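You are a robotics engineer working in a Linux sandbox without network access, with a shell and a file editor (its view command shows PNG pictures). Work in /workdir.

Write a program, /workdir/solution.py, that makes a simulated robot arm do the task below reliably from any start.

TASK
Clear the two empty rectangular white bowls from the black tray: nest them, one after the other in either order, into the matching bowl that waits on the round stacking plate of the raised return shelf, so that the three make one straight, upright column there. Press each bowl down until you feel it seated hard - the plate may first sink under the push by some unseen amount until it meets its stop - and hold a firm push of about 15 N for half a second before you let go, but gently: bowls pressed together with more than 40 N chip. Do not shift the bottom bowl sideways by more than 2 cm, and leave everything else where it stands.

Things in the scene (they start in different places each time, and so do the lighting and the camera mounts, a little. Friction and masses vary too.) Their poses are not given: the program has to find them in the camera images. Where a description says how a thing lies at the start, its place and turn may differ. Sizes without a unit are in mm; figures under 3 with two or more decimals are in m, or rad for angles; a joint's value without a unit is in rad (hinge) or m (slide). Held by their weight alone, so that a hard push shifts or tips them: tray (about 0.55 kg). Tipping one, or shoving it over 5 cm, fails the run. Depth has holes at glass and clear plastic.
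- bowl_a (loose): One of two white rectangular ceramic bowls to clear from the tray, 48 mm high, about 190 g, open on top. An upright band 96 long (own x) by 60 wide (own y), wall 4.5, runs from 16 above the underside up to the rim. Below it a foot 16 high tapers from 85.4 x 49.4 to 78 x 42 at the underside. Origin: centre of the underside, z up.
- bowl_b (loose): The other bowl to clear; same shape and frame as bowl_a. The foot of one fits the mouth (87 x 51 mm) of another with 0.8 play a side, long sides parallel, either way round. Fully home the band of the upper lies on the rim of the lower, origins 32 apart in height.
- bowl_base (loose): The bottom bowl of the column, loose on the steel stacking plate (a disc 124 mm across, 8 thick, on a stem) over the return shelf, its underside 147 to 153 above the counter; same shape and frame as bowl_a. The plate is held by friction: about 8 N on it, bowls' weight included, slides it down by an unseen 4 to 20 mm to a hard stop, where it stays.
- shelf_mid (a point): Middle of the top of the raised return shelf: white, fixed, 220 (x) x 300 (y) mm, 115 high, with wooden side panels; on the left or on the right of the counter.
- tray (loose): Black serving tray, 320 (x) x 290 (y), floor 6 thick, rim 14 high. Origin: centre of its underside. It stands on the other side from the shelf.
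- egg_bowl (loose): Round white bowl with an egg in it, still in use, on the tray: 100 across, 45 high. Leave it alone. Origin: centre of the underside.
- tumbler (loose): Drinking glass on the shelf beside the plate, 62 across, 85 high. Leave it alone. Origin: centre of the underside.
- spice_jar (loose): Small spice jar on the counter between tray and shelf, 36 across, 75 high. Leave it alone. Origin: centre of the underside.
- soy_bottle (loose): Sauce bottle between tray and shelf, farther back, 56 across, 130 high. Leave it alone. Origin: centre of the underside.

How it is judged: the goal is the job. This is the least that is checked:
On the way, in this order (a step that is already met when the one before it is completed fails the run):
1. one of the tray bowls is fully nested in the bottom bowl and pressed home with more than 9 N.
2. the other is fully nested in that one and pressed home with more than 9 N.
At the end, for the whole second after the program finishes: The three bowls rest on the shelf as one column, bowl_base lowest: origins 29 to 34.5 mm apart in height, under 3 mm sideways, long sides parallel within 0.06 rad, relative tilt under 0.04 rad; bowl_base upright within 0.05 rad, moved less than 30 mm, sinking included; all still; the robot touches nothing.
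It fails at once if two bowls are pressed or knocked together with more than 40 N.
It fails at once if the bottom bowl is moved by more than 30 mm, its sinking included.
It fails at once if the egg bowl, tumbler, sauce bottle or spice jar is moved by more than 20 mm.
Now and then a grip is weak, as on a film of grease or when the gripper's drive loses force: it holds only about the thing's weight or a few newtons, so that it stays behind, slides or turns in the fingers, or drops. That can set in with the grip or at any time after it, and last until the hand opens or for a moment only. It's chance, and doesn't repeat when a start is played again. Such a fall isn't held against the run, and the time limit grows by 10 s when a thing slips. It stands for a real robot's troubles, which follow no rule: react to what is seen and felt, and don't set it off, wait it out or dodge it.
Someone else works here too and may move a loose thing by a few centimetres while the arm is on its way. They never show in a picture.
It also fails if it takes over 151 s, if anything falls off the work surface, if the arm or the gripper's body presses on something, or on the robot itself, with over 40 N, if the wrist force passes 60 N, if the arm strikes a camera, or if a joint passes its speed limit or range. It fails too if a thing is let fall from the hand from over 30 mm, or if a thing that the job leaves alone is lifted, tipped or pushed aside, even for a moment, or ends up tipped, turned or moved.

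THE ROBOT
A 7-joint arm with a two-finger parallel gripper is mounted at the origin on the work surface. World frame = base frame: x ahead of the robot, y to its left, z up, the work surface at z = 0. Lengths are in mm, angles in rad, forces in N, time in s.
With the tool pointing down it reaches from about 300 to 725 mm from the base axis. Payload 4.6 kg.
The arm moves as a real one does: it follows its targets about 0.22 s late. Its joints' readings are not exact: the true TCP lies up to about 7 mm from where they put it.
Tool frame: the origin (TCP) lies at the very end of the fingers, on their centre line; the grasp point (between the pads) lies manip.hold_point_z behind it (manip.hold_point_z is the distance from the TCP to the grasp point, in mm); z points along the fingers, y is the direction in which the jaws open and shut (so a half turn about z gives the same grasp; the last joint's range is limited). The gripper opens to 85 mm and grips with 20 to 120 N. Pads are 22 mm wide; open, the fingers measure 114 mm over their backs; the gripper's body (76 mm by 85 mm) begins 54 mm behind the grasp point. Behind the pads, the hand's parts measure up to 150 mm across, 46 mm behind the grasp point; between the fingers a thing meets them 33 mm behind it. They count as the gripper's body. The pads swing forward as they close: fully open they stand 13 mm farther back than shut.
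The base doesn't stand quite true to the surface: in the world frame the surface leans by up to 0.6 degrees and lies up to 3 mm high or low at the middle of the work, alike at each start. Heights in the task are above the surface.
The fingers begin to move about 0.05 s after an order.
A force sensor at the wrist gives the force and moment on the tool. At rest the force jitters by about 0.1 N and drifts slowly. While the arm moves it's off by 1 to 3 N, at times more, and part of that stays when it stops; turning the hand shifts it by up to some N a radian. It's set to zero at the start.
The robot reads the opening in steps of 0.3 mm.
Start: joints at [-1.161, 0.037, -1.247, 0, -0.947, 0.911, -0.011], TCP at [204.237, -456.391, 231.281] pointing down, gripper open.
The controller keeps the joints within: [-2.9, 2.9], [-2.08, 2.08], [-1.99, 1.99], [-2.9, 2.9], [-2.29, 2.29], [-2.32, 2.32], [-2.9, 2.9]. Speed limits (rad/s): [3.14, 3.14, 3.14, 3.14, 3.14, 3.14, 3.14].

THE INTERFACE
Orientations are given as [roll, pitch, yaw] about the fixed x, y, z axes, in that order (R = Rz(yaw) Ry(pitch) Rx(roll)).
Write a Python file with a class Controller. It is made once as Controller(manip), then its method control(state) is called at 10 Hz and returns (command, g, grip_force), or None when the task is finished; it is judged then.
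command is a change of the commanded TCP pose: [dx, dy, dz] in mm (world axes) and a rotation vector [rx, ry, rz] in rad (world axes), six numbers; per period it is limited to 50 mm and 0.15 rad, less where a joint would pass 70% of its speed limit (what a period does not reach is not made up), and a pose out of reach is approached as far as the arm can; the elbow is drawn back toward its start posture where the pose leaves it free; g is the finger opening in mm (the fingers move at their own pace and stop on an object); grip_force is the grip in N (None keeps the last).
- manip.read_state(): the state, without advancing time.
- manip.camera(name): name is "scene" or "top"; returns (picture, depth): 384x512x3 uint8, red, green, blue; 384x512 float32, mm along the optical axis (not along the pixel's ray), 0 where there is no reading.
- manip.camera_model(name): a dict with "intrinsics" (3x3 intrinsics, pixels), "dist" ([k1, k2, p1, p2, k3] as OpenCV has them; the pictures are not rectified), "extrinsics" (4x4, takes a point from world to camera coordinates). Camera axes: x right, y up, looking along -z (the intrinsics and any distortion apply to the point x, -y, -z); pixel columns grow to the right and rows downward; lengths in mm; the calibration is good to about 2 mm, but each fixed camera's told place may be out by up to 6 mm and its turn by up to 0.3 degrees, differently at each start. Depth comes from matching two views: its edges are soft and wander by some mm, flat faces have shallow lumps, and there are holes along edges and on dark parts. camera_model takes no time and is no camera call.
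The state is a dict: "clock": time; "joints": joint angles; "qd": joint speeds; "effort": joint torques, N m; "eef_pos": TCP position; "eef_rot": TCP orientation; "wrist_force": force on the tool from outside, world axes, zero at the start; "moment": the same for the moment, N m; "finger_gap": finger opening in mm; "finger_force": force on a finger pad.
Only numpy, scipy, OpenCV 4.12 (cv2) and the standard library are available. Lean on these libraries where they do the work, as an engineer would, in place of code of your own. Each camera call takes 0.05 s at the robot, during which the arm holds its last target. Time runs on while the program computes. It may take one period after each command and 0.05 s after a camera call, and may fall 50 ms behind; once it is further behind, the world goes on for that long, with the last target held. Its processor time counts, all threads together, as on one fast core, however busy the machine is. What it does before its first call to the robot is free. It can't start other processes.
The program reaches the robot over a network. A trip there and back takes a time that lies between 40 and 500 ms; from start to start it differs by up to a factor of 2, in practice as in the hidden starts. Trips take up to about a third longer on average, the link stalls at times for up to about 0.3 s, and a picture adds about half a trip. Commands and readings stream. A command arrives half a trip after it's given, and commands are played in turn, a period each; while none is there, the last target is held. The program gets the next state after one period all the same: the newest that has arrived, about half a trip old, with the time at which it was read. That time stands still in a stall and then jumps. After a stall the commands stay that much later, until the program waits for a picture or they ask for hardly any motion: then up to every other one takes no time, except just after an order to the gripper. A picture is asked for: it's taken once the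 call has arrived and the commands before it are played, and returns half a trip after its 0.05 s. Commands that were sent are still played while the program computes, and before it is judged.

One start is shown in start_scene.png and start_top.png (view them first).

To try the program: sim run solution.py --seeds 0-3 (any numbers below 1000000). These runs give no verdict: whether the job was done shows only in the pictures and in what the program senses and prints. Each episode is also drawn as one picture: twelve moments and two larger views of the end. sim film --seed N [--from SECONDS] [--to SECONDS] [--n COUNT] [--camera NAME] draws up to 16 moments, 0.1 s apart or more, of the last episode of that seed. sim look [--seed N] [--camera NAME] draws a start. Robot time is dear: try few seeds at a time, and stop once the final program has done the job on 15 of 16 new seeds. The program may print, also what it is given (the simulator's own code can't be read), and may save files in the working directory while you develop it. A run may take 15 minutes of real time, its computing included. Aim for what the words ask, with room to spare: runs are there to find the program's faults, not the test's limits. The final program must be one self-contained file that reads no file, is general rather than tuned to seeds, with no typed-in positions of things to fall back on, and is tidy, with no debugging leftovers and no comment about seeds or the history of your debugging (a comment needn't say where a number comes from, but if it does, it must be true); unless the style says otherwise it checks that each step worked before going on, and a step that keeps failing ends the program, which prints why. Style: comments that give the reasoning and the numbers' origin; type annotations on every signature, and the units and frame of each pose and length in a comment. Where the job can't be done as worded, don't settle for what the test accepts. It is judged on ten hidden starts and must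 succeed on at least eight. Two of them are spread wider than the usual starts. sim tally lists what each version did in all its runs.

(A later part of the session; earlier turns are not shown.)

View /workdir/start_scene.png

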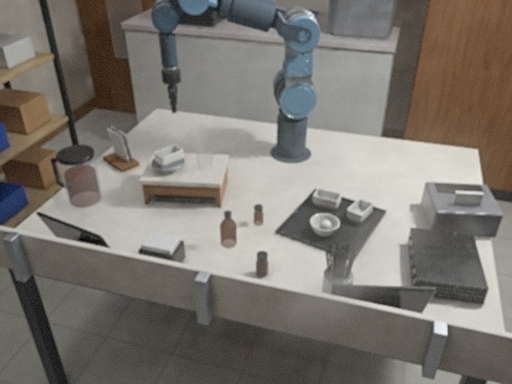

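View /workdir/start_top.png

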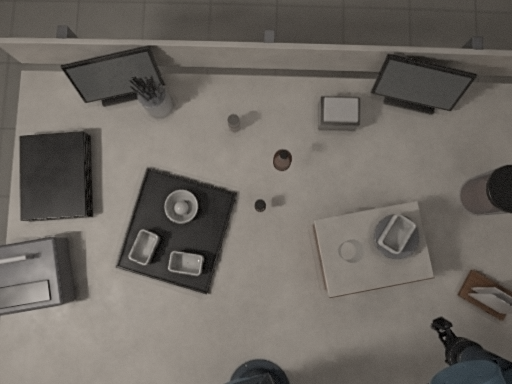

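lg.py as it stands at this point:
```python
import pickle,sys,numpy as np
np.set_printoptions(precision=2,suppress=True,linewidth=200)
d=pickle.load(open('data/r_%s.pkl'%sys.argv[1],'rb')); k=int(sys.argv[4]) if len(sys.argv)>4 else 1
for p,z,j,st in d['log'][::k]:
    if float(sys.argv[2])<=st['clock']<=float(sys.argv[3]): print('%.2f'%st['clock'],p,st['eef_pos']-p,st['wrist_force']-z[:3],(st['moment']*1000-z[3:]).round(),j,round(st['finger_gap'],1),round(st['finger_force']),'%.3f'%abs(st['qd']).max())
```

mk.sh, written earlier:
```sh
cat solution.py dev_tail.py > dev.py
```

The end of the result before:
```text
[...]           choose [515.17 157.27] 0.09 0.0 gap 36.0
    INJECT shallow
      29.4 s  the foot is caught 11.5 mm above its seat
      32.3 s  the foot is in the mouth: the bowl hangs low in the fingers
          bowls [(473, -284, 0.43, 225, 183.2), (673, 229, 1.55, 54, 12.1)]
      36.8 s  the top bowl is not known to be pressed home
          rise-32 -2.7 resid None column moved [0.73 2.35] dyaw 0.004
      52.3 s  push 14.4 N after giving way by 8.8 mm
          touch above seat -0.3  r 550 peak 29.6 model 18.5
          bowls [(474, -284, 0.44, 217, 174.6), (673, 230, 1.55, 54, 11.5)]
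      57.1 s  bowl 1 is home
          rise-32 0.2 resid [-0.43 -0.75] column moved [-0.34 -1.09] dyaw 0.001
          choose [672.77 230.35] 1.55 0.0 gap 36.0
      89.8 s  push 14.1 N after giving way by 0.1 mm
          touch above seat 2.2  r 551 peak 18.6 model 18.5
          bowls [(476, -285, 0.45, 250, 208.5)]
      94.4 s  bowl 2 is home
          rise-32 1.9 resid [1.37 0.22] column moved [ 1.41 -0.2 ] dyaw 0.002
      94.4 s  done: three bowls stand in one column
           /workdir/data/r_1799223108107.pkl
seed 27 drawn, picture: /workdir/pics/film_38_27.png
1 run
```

```bash
cd /workdir && cat -n solution.py | sed -n 1,520p
```

```bash
cd /workdir && cat -n solution.py | sed -n 520,1100p
```

```bash
cd /workdir && cat dev_tail.py inj.py lg.py mk.sh; python3 lg.py 1799222826974 40 82 3
```

View /workdir/pics/film_37_26.png

```text
     1	"""Nest the two rectangular bowls from the tray into the bowl on the stacking plate.
     2	
     3	The foot of a bowl finds the mouth below only within 4.5 mm a side ((87 - 78) / 2), while
     4	the top camera and the arm may disagree by 20 mm. So the program
     5	  1. finds the bowls in the top camera: roughly by depth, finely by the rim in the picture;
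     6	  2. shows the fingertips to that camera near the shelf and near the tray, which measures
     7	     the disagreement at both places;
     8	  3. carries a bowl over, feels its way in (a foot that lands on the rim shows in the wrist
     9	     moment which way to go) and presses it home;
    10	  4. looks again, and counts the bowl only if the column grew by what the hand felt.
    11	After a slip, a drop or a bowl that was moved, it backs off, looks and goes on from there.
    12	
    13	Units: mm, rad, N, s. Frames:
    14	  world  the robot's base frame as the joint readings give it; the counter is at z = 0.
    15	  seen   the world frame as the top camera's told pose gives it; seen x, y = world x, y
    16	         plus the offset measured on the fingertips.
    17	  tool   origin at the TCP, z along the fingers, y along the jaws' travel.
    18	  bowl   origin at the centre of the rim, x along the long side, z up.
    19	"""
    20	from __future__ import annotations
    21	
    22	from collections import deque
    23	from dataclasses import dataclass, replace
    24	from typing import Any, Generator
    25	
    26	import cv2
    27	import numpy as np
    28	from scipy import linalg, ndimage, optimize, special
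    29	from scipy.spatial.transform import Rotation
    30	
    31	Array = np.ndarray
    32	Steps = Generator[Array, None, Any]  # yields one motion command per period
    33	
    34	# ---- The things, from the task's description (mm) ----
    35	LENGTH, WIDTH, HEIGHT, WALL, FOOT = 96.0, 60.0, 48.0, 4.5, 16.0
    36	PITCH = HEIGHT - FOOT        # rise of the column per nested bowl
    37	SOLE = np.array([39.0, 21.0])  # half length and half width of a bowl's underside
    38	YAW_ARM = LENGTH / 2         # turns a bowl's yaw into mm, to weigh it against a shift
    39	CORNER = 10.0                # outer corner radius, fitted to pictures
    40	TRAY_FLOOR, SHELF_TOP, PLATE_TOP = 6.0, 115.0, 150.0  # world z; the plate's is good to 3
    41	GLASS_HEIGHT = 85.0
    42	WEIGHT = 1.9                 # of a bowl, N
    43	SINK_MIN, SINK_MAX = 4.0, 20.0
    44	ON_PLATE = 128.0             # a bowl's inner floor is at 121 on the shelf, 133+ on the plate
    45	
    46	# ---- The hand (mm, N) ----
    47	PERIOD = 0.1                 # s
    48	OPEN, CLOSED = 76.0, 40.0    # orders to the jaws: 8 clear of each wall / well inside the walls
    49	FINGER_WIDTH, FINGER_THICKNESS = 22.0, 14.5  # the latter is (114 - 85) / 2
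    50	# The tips swing back on an arc as the jaws open: openings, and the tips behind the TCP there.
    51	TIP_SETBACK = ([60.0, 85.0], [5.0, 13.0])
    52	# TCP below the rim. Gripping, the tips stand about 5 back, so they cover 19 of the band's
    53	# 32 and stay 13 clear of the rim of the bowl below.
    54	GRASP_DEPTH = 24.0
    55	HANG = HEIGHT - GRASP_DEPTH  # underside of a held bowl below the TCP
    56	GRIP = 40.0                  # half of this held a 35 N push in a trial
    57	SENSOR_TO_TCP = 186.0        # measured from the moments of known loads
    58	
    59	# ---- Motion (mm, mm/s, rad/s) ----
    60	TRAVEL_Z = 295.0             # world z; a held bowl then clears two bowls on the plate by 38
    61	REACH = (300.0, 725.0)
    62	PARK_REACH, PARK_BEARING = 500.0, 1.15  # mm, rad: those of the start posture, which hides nothing
    63	FAST, CARRY, NEAR = 500.0, 400.0, 120.0  # peak speeds: empty, loaded, close to things
    64	TURN = 1.2                   # peak turning speed, under the limit of 0.15 rad a period
    65	
    66	# ---- Touch (N, mm) ----
    67	TOUCH = 3.0                  # over the sensor's drift, under the 5 N at which the plate gave way
    68	PUSH, PUSH_BAND = 15.0, 2.0
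    69	HOLD = 0.6                   # s; the half second asked for, and one reading more
    70	# The arm is a spring between its target and the contact. A force is reported about 0.75 s
    71	# after the order that caused it, too late to stop on, so the force is bounded beforehand:
    72	# the target never leads the last reading by more than PEAK / stiffness.
    73	PEAK = 25.0
    74	STIFFNESS = 18.0             # N/mm downward at a reach of 560, measured in presses
    75	
    76	# ---- The height map (seen frame, mm): covers the arm's reach in front of it ----
    77	CELL = 3.0
    78	MAP_ORIGIN = np.array([180.0, -630.0])
    79	MAP_SHAPE = (200, 420)
    80	
    81	
    82	class Retry(Exception):
    83	    """A step went wrong in a way that a fresh look may mend."""
    84	
    85	
    86	class GiveUp(Exception):
    87	    """The job cannot be finished."""
    88	
    89	
    90	@dataclass
    91	class Bowl:
    92	    """An upright bowl as the top camera shows it."""
    93	    xy: Array     # centre of the rim, seen frame, mm
    94	    yaw: float    # direction of the long side, rad
    95	    rim: float    # world z of the rim, mm
    96	    level: float  # its inner floor above the counter by depth, mm; good for differences
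    97	
    98	    @property
    99	    def on_plate(self) -> bool:
   100	        """Whether it stands higher than it could on the shelf."""
   101	        return self.level > ON_PLATE
   102	
   103	
   104	@dataclass
   105	class Pose:
   106	    """A pose of the TCP."""
   107	    xyz: Array         # world frame, mm
   108	    yaw: float         # turn of tool x about world z, rad, within a quarter turn of the azimuth
   109	    lean: float = 0.0  # tilt of the hand toward the base, in the arm's own plane, rad
   110	
   111	    def rotation(self) -> Array:
   112	        """The matrix that takes tool axes to world axes."""
   113	        heading = azimuth(self.xyz)
   114	        turn = Rotation.from_euler("ZYZ", [heading, -self.lean, self.yaw - heading])
   115	        return turn.as_matrix() @ np.diag([1.0, -1.0, -1.0])
   116	
   117	    def at_height(self, z: float) -> Pose:
   118	        """The same pose at world z (mm)."""
   119	        return replace(self, xyz=np.r_[self.xyz[:2], z])
   120	
   121	
   122	def azimuth(point: Array) -> float:
   123	    """Bearing (rad) of a world point from the base axis."""
   124	    return float(np.arctan2(point[1], point[0]))
   125	
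   126	
   127	def turn2d(angle: float) -> Array:
   128	    """Planar rotation matrix for an angle in rad."""
   129	    return np.array([[np.cos(angle), -np.sin(angle)], [np.sin(angle), np.cos(angle)]])
   130	
   131	
   132	def square_grid(steps: Array) -> Array:
   133	    """All pairs of the given steps, shape (n, n, 2), the first coordinate along the rows."""
   134	    return np.stack(np.meshgrid(steps, steps, indexing="ij"), -1)
   135	
   136	
   137	def with_z(xy: Array, z: float) -> Array:
   138	    """Planar points (..., 2) put at height z, all in mm."""
   139	    return np.concatenate([xy, np.full(xy.shape[:-1] + (1,), z)], -1)
   140	
   141	
   142	def outline_distance(xy: Array) -> Array:
   143	    """Signed distance (mm, outside positive) of bowl-frame points from the band's outline."""
   144	    q = np.abs(xy) - [LENGTH / 2 - CORNER, WIDTH / 2 - CORNER]
   145	    return np.linalg.norm(np.maximum(q, 0), axis=-1) + np.minimum(q.max(-1), 0) - CORNER
   146	
   147	
   148	def spots_between(inner: float, outer: float) -> Array:
   149	    """Bowl-frame points (mm), a cell apart, between two signed distances from the outline."""
   150	    grid = square_grid(np.arange(-66.0, 67.0, CELL))
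   151	    distance = outline_distance(grid)
   152	    return grid[(distance > inner) & (distance < outer)]
   153	
   154	
   155	# Depth smears a wall over about 15 mm; floor and ground are sampled clear of that.
   156	FLOOR_SPOTS = spots_between(-WIDTH, -14)
   157	WALL_SPOTS = spots_between(-6.5, 0.5)
   158	GROUND_SPOTS = spots_between(11, 17)
   159	
   160	
   161	# ======================================== Seeing ========================================
   162	
   163	class Camera:
   164	    """A fixed camera as its told model describes it. Points are in mm, pixels (column, row)."""
   165	
   166	    def __init__(self, model: dict[str, Array]) -> None:
   167	        self.matrix, self.dist = model["intrinsics"], model["dist"]
   168	        pose = np.diag([1.0, -1.0, -1.0]) @ model["extrinsics"][:3]  # to OpenCV's axes
   169	        self.rot, self.trans = pose[:, :3].copy(), pose[:, 3].copy()
   170	        self.centre = -self.rot.T @ self.trans
   171	        self.pixel_rays = self.rays(np.stack(np.meshgrid(np.arange(512.0), np.arange(384.0)), -1))
   172	
   173	    def rays(self, pixels: Array) -> Array:
   174	        """Directions through pixels, in world axes, of unit length along the optical axis."""
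   175	        flat = cv2.undistortPoints(pixels.reshape(-1, 1, 2), self.matrix, self.dist)
   176	        return with_z(flat.reshape(pixels.shape), 1.0) @ self.rot
   177	
   178	    def project(self, points: Array) -> Array:
   179	        """Pixels of points (..., 3)."""
   180	        pixels, _ = cv2.projectPoints(points.reshape(-1, 1, 3), cv2.Rodrigues(self.rot)[0],
   181	                                      self.trans, self.matrix, self.dist)
   182	        return pixels.reshape(points.shape[:-1] + (2,))
   183	
   184	    def hit(self, rays: Array, z: float) -> Array:
   185	        """x, y at which rays meet the level plane at height z."""
   186	        return self.centre[:2] + rays[..., :2] * (z - self.centre[2]) / rays[..., 2:]
   187	
   188	
   189	def grey_of(picture: Array) -> Array:
   190	    """Brightness of a colour picture; everything of interest is white, grey or black."""
   191	    return picture.mean(2).astype(np.float32)
   192	
   193	
   194	class TopView:
   195	    """One picture from the top camera, and the bowls in it. All in the seen frame, mm."""
   196	
   197	    def __init__(self, camera: Camera, picture: Array, depth: Array) -> None:
   198	        self.camera, self.grey = camera, grey_of(picture)
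   199	        self.heights, self.gaps = self._height_map(depth)
   200	        self.counter_grey = float(np.median(self.grey))  # the counter fills most of the picture
   201	
   202	    def _height_map(self, depth: Array) -> tuple[Array, Array]:
   203	        """Heights above the counter on the map's grid, and the cells to the nearest reading."""
   204	        points = self.camera.centre + self.camera.pixel_rays[depth > 0] * depth[depth > 0, None]
   205	        cells = np.rint((points[:, :2] - MAP_ORIGIN) / CELL).astype(int)
   206	        # Whatever is above the travel height is the arm.
   207	        keep = (cells >= 0).all(1) & (cells < MAP_SHAPE).all(1) & (points[:, 2] < TRAVEL_Z)
   208	        points, cells = points[keep], cells[keep]
   209	        # Depth is off by several mm as a whole, so heights count from the counter it shows.
   210	        design, z = with_z(points[:, :2], 1.0), points[:, 2]
   211	        plane = np.array([0.0, 0.0, np.median(z[np.abs(z) < 25])])
   212	        for tolerance in (15, 8, 6):
   213	            flat = np.flatnonzero(np.abs(design @ plane - z) < tolerance)[::5]
   214	            plane = np.linalg.lstsq(design[flat], z[flat], rcond=None)[0]
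   215	        heights = np.full(MAP_SHAPE, -np.inf, np.float32)
   216	        np.maximum.at(heights, tuple(cells.T), (z - design @ plane).astype(np.float32))
   217	        gap, nearest = ndimage.distance_transform_edt(np.isinf(heights), return_indices=True)
   218	        return heights[tuple(nearest)], gap
   219	
   220	    def _sample(self, grid: Array, xy: Array) -> Array:
   221	        """Values of a map at points (..., 2)."""
   222	        cells = np.moveaxis((xy - MAP_ORIGIN) / CELL, -1, 0)
   223	        return ndimage.map_coordinates(grid, cells, order=0, mode="nearest")
   224	
   225	    def _candidates(self) -> list[tuple[Array, float]]:
   226	        """Places and turns at which four walls stand over both the floor and the outside."""
   227	        grid = square_grid(np.arange(-23, 24) * CELL)
   228	        angles = np.arange(18) * np.pi / 18
   229	
   230	        def mean_over(region: Array) -> Array:
   231	            return cv2.filter2D(self.heights, -1, (region / region.sum()).astype(np.float32))
   232	
   233	        scores = []
   234	        for angle in angles:
   235	            local = grid @ turn2d(angle)
   236	            x, y, distance = local[..., 0], local[..., 1], outline_distance(local)
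   237	            wall, outside = np.abs(distance + 3) < 3.5, np.abs(distance - 11) < 3
   238	            floor = mean_over(distance < -16)
   239	            ends, flanks = np.abs(y) < 26, np.abs(x) < 40
   240	            relief = np.array([
   241	                mean_over(wall & side) - np.maximum(floor, mean_over(outside & side))
   242	                for side in (ends & (x > 0), ends & (x < 0), flanks & (y > 0), flanks & (y < 0))])
   243	            weakest = relief.min(0)
   244	            scores.append((weakest + np.minimum(relief.mean(0), weakest + 10)) / 2)
   245	        best, turns = np.max(scores, 0), np.argmax(scores, 0)
   246	        # Single bowls scored 11 to 20 in trials.
   247	        peaks = np.argwhere((best == ndimage.maximum_filter(best, 15)) & (best > 5))
   248	        peaks = sorted(peaks, key=lambda cell: -best[tuple(cell)])
   249	        return [(MAP_ORIGIN + CELL * cell, angles[turns[tuple(cell)]]) for cell in peaks]
   250	
   251	    def _grey_at(self, points: Array) -> Array:
   252	        """Brightness of the picture where points (n, 3) fall."""
   253	        return ndimage.map_coordinates(self.grey, self.camera.project(points).T[::-1], order=1)
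   254	
   255	    def _rough_bowl(self, xy: Array, yaw: float) -> Bowl:
   256	        """A bowl at a given place and turn, its height taken from what it stands on."""
   257	        level = float(self._sample(self.heights, FLOOR_SPOTS @ turn2d(yaw).T + xy).mean())
   258	        if level > ON_PLATE:
   259	            underside = level - 6  # depth puts the inner floor about 6 over the underside
   260	        elif level > SHELF_TOP - 20:
   261	            underside = SHELF_TOP
   262	        else:  # depth is too lumpy to tell the tray's floor from the counter; shade does
   263	            shade = self._grey_at(with_z(GROUND_SPOTS @ turn2d(yaw).T + xy, 0.0))
   264	            underside = TRAY_FLOOR if np.median(shade) < 0.8 * self.counter_grey else 0.0
   265	        return Bowl(xy, yaw, underside + HEIGHT, level)
   266	
   267	    def bowls(self, expected: Bowl | None) -> list[Bowl]:
   268	        """The upright rectangular bowls, clearest first. `refine` places one finely.
   269	
   270	        On a tall column depth loses the walls, so one is also sought where it is `expected`.
< truncated lines 271-295 >
...                + [(s * x, t, s, 0) for s in (-1, 1) for t in np.linspace(-18, 18, 5)])
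   296	        shifts = square_grid(np.arange(-17.0, 18.0)).reshape(-1, 1, 2)  # depth may be 14 out
   297	        best = (bowl, -1.0)
   298	        for yaw in bowl.yaw + np.linspace(-0.25, 0.25, 21):
   299	            inner, rim, outer = (
   300	                cv2.remap(patch, ((line[:, :2] + step * line[:, 2:]) @ turn2d(yaw).T + shifts
   301	                                  + half)[..., ::-1].astype(np.float32), None, cv2.INTER_LINEAR)
   302	                for step in (-WALL, 0.0, WALL))
   303	            # Saturating at about 12 % contrast keeps one glint from outvoting the rest.
   304	            scores = (np.tanh((rim - inner) / 0.12) + np.tanh((rim - outer) / 0.12)).mean(1) / 2
   305	            if scores.max() > best[1]:
   306	                best = (replace(bowl, xy=bowl.xy + shifts[scores.argmax(), 0], yaw=yaw),
   307	                        float(scores.max()))
   308	        return best
   309	
   310	    def refine(self, bowl: Bowl, rim: float) -> Bowl:
   311	        """Place a bowl whose rim is at world z `rim` (mm) to a fraction of a pixel."""
   312	        xy = self.camera.hit(np.r_[bowl.xy, bowl.rim] - self.camera.centre, rim)
   313	        bowl = replace(bowl, xy=xy, rim=rim)
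   314	        for _ in range(4):  # a long step brings other pixels near the rim, so fit again
   315	            change = self._fit_rim(bowl)
   316	            bowl = replace(bowl, xy=bowl.xy + change[:2], yaw=bowl.yaw + change[2] / YAW_ARM)
   317	            if np.linalg.norm(change) < 1.5:
   318	                break
   319	        return bowl
   320	
   321	    def _fit_rim(self, bowl: Bowl) -> Array:
   322	        """The change of a bowl's x, y and yaw * YAW_ARM (all mm) that best explains the picture.
   323	
   324	        The pixels near the rim are taken as four blurred regions: inside, rim, the outer
   325	        wall that faces the camera, and background. Light and shadow are unknown, so each
   326	        region's brightness is solved for at 16 knots around the bowl.
   327	        """
   328	        camera, knots, xy, rim = self.camera, 16, bowl.xy, bowl.rim
   329	        column, row = camera.project(np.r_[xy, rim]).astype(int)
   330	        window = np.s_[max(row - 36, 0):row + 37, max(column - 36, 0):column + 37]
   331	        rays, grey = camera.pixel_rays[window].reshape(-1, 3), self.grey[window].ravel()
   332	        # Blur of 0.7 px and the sharpening halo below were fitted to pictures.
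   333	        blur = 0.7 * (camera.centre[2] - rim) / camera.matrix[0, 0]
   334	
   335	        def step(distance: Array) -> Array:
   336	            return 1.5 * special.ndtr(-distance / blur) - 0.5 * special.ndtr(-distance / blur / 2)
   337	
   338	        def geometry(change: Array, rays: Array) -> tuple[Array, Array, Array]:
   339	            """Bowl-frame points at the rim, their distance to it and to the band's silhouette."""
   340	            cuts = [(camera.hit(rays, rim - down) - xy - change[:2])
   341	                    @ turn2d(bowl.yaw + change[2] / YAW_ARM) for down in (0, PITCH / 2, PITCH)]
   342	            distances = outline_distance(np.array(cuts))
   343	            return cuts[0], distances[0], distances.min(0)
   344	
   345	        local, to_rim, to_band = geometry(np.zeros(3), rays)
   346	        near = (to_rim > -WALL - 5.5) & (to_band < 5.5)
   347	        rays, grey, local = rays[near], grey[near], local[near]
   348	        phase = np.arctan2(local[:, 1] / WIDTH, local[:, 0] / LENGTH) / (2 * np.pi) * knots
   349	        apart = (phase[:, None] - np.arange(knots) + knots / 2) % knots - knots / 2
   350	        hats = np.maximum(0, 1 - np.abs(apart))
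   351	        # The rim faces up all round, so its brightness is held much smoother than the rest.
   352	        difference = np.eye(knots) - np.roll(np.eye(knots), 1, 1)
   353	        smooth = linalg.block_diag(*(weight * difference for weight in (0.1, 3.0, 0.3, 0.1)))
   354	        prior = smooth.T @ smooth + 1e-6 * np.eye(4 * knots)
   355	
   356	        def misfit(change: Array, weights: Array) -> Array:
   357	            _, to_rim, to_band = geometry(change, rays)
   358	            inside, top, band = step(to_rim + WALL), step(to_rim), step(to_band)
   359	            basis = np.hstack([hats * (region * weights)[:, None]
   360	                               for region in (inside, top - inside, band - top, 1 - band)])
   361	            shades = np.linalg.solve(basis.T @ basis + prior, basis.T @ (grey * weights))
   362	            return np.r_[basis @ shades - grey * weights, smooth @ shades]
   363	
   364	        change, weights = np.zeros(3), np.ones(len(grey))
   365	        for _ in range(2):  # the second pass plays down glints and shadow edges
   366	            fit = optimize.least_squares(misfit, change, args=(weights,), method="lm",
   367	                                         xtol=1e-3, ftol=1e-4)
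   368	            change, error = fit.x, fit.fun[:len(grey)] / weights
   369	            weights = 1 / np.hypot(1, error / (3 * np.median(np.abs(error))))
   370	        return change
   371	
   372	    def flank_gap(self, bowl: Bowl, along: float) -> float:
   373	        """The narrower gap (mm, 17 to 36) beside a bowl for fingers `along` mm out in bowl x."""
   374	        x, y = np.meshgrid(along + np.linspace(-1, 1, 9) * (FINGER_WIDTH / 2 + 2),
   375	                           np.r_[-36:-16, 17:37])  # nearer in lies the smear of its own wall
   376	        gaps = np.abs(y.ravel())
   377	        local = np.c_[x.ravel(), y.ravel() + np.sign(y.ravel()) * WIDTH / 2]
   378	        points = local @ turn2d(bowl.yaw).T + bowl.xy
   379	        # Depth says what is tall (a thin wall shows at half its height), but its edges wander.
   380	        # The picture says where a white thing ends, against the dark tray.
   381	        heights = self._sample(ndimage.maximum_filter(self.heights, 3), points)
   382	        light = self._grey_at(with_z(points, bowl.rim)) > 0.75 * self.counter_grey
   383	        blocked = (heights > bowl.rim - 27) & (light | (heights > bowl.rim + 5))
   384	        # The bowl's own outer wall shows on the side that faces the camera.
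   385	        at_foot = self.camera.hit(with_z(points, bowl.rim) - self.camera.centre, bowl.rim - PITCH)
   386	        own = outline_distance((at_foot - bowl.xy) @ turn2d(bowl.yaw)) < 4
   387	        return float(np.min(gaps[blocked & ~own], initial=36))
   388	
   389	    def clearest_bow(self, start: Array, goal: Array) -> float:
   390	        """How far (mm) to bow the arc from `start` to `goal` (x, y) outward to pass over least.
   391	
   392	        A bowl that slips should find the bare counter or shelf under it.
   393	        """
   394	        things = ((self.heights > 25) & (np.abs(self.heights - SHELF_TOP) > 15)) | (self.gaps > 2)
   395	        under = ndimage.uniform_filter(things.astype(float), round(1.25 * LENGTH / CELL))
   396	        progress = np.linspace(0, 1, 40)
   397	        bows = np.arange(-240.0, 81.0, 20.0)
   398	        reach = (np.interp(progress, (0, 1), np.linalg.norm([start, goal], axis=1))
   399	                 + np.outer(bows, np.sin(np.pi * progress)))
   400	        heading = np.interp(progress, (0, 1), (azimuth(start), azimuth(goal)))
   401	        paths = reach[..., None] * np.c_[np.cos(heading), np.sin(heading)]
   402	        # The spice jar covers a twelfth of that window, so it is worth a detour of 250 mm.
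   403	        strides = np.linalg.norm(np.diff(paths, axis=1), axis=-1)
   404	        cost = ((self._sample(under, paths[:, 1:]) + 0.04) * strides).sum(1)
   405	        cost[(bows < 0) & (reach.min(1) < REACH[0] + 40)] = np.inf
   406	        cost[(bows > 0) & (reach.max(1) > REACH[1] - 40)] = np.inf
   407	        return float(bows[cost.argmin()])
   408	
   409	    def showing_pose(self, target: Array, z: float) -> Pose:
   410	        """A pose near `target` (x, y), at z or above, that shows the fingers on a light ground.
   411	
   412	        Pointing down, the hand is hidden by the wrist. It leans toward the base, as that
   413	        leaves the joints, and so their errors, closest to what they are at work.
   414	        """
   415	        spots = target + square_grid(np.arange(-260.0, 261.0, 10.0)).reshape(-1, 2)
   416	        reach = np.linalg.norm(spots, axis=1)
   417	        spots = spots[(reach > 545) & (reach < 720)]  # closer in, the lean folds the elbow shut
   418	        # The fingers stay 35 mm over all that is within 90 mm. Depth misses the glass, so
   419	        # it is taken to stand anywhere on the shelf.
   420	        tall = self.heights + GLASS_HEIGHT * (np.abs(self.heights - SHELF_TOP) < 15)
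   421	        tall = ndimage.maximum_filter(tall, round(2 * 90 / CELL))
   422	        spots = np.c_[spots, np.maximum(z, self._sample(tall, spots) + 35)]
   423	        darkest = ndimage.minimum_filter(cv2.blur(self.grey, (3, 3)), 31)
   424	        pixels = self.camera.project(spots)
   425	        light = ndimage.map_coordinates(darkest, pixels.T[::-1], order=0) / self.counter_grey
   426	        cost = np.linalg.norm(spots - np.r_[target, z], axis=1) + 1000 * np.maximum(0, 0.75 - light)
   427	        xyz = spots[cost.argmin()]
   428	        sight = self.camera.centre - xyz
   429	        slant = np.arctan2(-sight[:2] @ xyz[:2] / np.linalg.norm(xyz[:2]), sight[2])
   430	        return Pose(xyz, azimuth(xyz), 0.5 + slant)  # 0.5 rad off the line of sight
   431	
   432	
   433	def prism(half_width: float, profile: list[tuple[float, float]]) -> Array:
   434	    """Corners (tool frame, mm) of a y-z profile drawn out both ways along x."""
   435	    return np.array([(x, y, z) for x in (-half_width, half_width) for y, z in profile], float)
   436	
   437	
   438	# The end of the shut hand as convex pieces, fitted to pictures: pads, fingers, two links.
   439	HAND = [prism(11, [(5, 0), (-5, 0), (5, -60), (-5, -60)]),
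   440	        prism(10, [(12, -5.5), (-12, -5.5), (12.5, -70), (-12.5, -70)]),
   441	        *(prism(13, [(s * 25.5, -40), (s * 55.5, -67.5), (s * 20, -75), (0, -70), (s * 13.5, -44)])
   442	          for s in (-1, 1))]
   443	HAND_WINDOW = prism(0, [(s * y, z) for s in (-1, 1) for y, z in ((22, 34), (40, -25), (40, -46))])
   444	
   445	
   446	def locate_hand(camera: Camera, grey: Array, tcp: Array, rotation: Array) -> tuple[Array, float]:
   447	    """Offset (seen less world x, y; mm) of the shut hand at world `tcp`, and the match (0..1)."""
   448	    zoom, half, search = 5, 20, 13  # in pixels of about 2.5 mm: searches 32 mm each way
   449	    centre = camera.project(tcp)
   450	    patch = cv2.getRectSubPix(grey, (2 * (half + search),) * 2, tuple(centre))
   451	    light = np.percentile(patch[search:-search, search:-search], 85)
   452	    patch = cv2.resize(patch, None, fx=zoom, fy=zoom, interpolation=cv2.INTER_CUBIC)
   453	    patch = np.clip(patch, 0.4 * light, 0.8 * light)  # flattens glints and soft shadows
   454	
   455	    def drawn(pieces: list[Array]) -> Array:
   456	        canvas = np.zeros((2 * half * zoom,) * 2, np.uint8)
   457	        for piece in pieces:
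   458	            corners = (camera.project(piece @ rotation.T + tcp) - centre + half) * zoom - 0.5
   459	            cv2.fillConvexPoly(canvas, cv2.convexHull(np.rint(16 * corners).astype(np.int32)),
   460	                               255, cv2.LINE_AA, 4)
   461	        return canvas.astype(np.float32) / 255
   462	
   463	    template = cv2.GaussianBlur(1 - drawn(HAND), None, 0.45 * zoom)
   464	    match = cv2.matchTemplate(patch, template, cv2.TM_CCOEFF_NORMED, mask=drawn([HAND_WINDOW]))
   465	    _, score, _, place = cv2.minMaxLoc(np.where(np.abs(match) <= 1, match, 0))
   466	    pixel = centre + np.array(place) / zoom - search
   467	    return camera.hit(camera.rays(pixel), tcp[2]) - tcp[:2], score
   468	
   469	
   470	def seems_moved(camera: Camera, before: Array, now: Array, bowl: Bowl) -> bool:
   471	    """Whether a bowl's front has left its place between two grey scene pictures."""
   472	    centre = tuple(camera.project(np.r_[bowl.xy, bowl.rim - HEIGHT / 2]))
   473	    details = []
   474	    for grey in (before, now):
   475	        shade = np.log(cv2.getRectSubPix(grey, (61, 45), centre) + 10)
   476	        # Only fine detail is compared, as the arm casts soft shadows.
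   477	        details.append(cv2.GaussianBlur(shade, None, 0.7) - cv2.GaussianBlur(shade, None, 2.0))
   478	    top, left = 17, 18  # a window of 14 x 25 pixels, below the hovering hand
   479	    match = cv2.matchTemplate(details[1], details[0][top:top + 14, left:left + 25],
   480	                              cv2.TM_CCOEFF_NORMED)
   481	    # In trials a bowl that stayed matched in place by 0.68 or more, even in the hand's shadow.
   482	    return bool(match[top, left] < max(0.55, match.max() - 0.05))
   483	
   484	
   485	# ======================================== Moving ========================================
   486	
   487	class Arm:
   488	    """The arm's target pose, its jaws and its sense of touch."""
   489	
   490	    def __init__(self, state: dict[str, Any]) -> None:
   491	        self.state = state
   492	        self.pose = Pose(np.array(state["eef_pos"]), float(state["eef_rot"][2]))
   493	        self.rotation = self.read_rotation()  # the orientation commanded so far
   494	        self.jaws = 0.0                       # ordered opening, mm
   495	        self.opening = OPEN                   # how far they may open where they are, mm
   496	        self.holding = False
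   497	        self.wrenches: deque[Array] = deque(maxlen=4)  # latest forces (N), moments (N mm)
   498	        self.zero = np.zeros(6)               # those with nothing touched, world axes
   499	        self.places: deque[Array] = deque(maxlen=3)    # latest TCP readings, world frame, mm
   500	        self.sag = 0.0                        # z read less z commanded when free, mm
   501	
   502	    def update(self, state: dict[str, Any]) -> None:
   503	        """Take in a new reading."""
   504	        self.state = state
   505	        self.places.append(np.array(state["eef_pos"]))
   506	        self.wrenches.append(np.r_[state["wrist_force"], 1000 * np.asarray(state["moment"])])
   507	
   508	    def read_rotation(self) -> Array:
   509	        """Tool-to-world matrix by the last reading."""
   510	        return Rotation.from_euler("xyz", self.state["eef_rot"]).as_matrix()
   511	
   512	    @property
   513	    def z(self) -> float:
   514	        """World z (mm) of the TCP by the last reading."""
   515	        return float(self.state["eef_pos"][2] - self.sag)
   516	
   517	    @property
   518	    def push(self) -> float:
   519	        """Latest upward force on the tool since it was zeroed, N."""
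   520	        return float(self.wrenches[-1][2] - self.zero[2])
```

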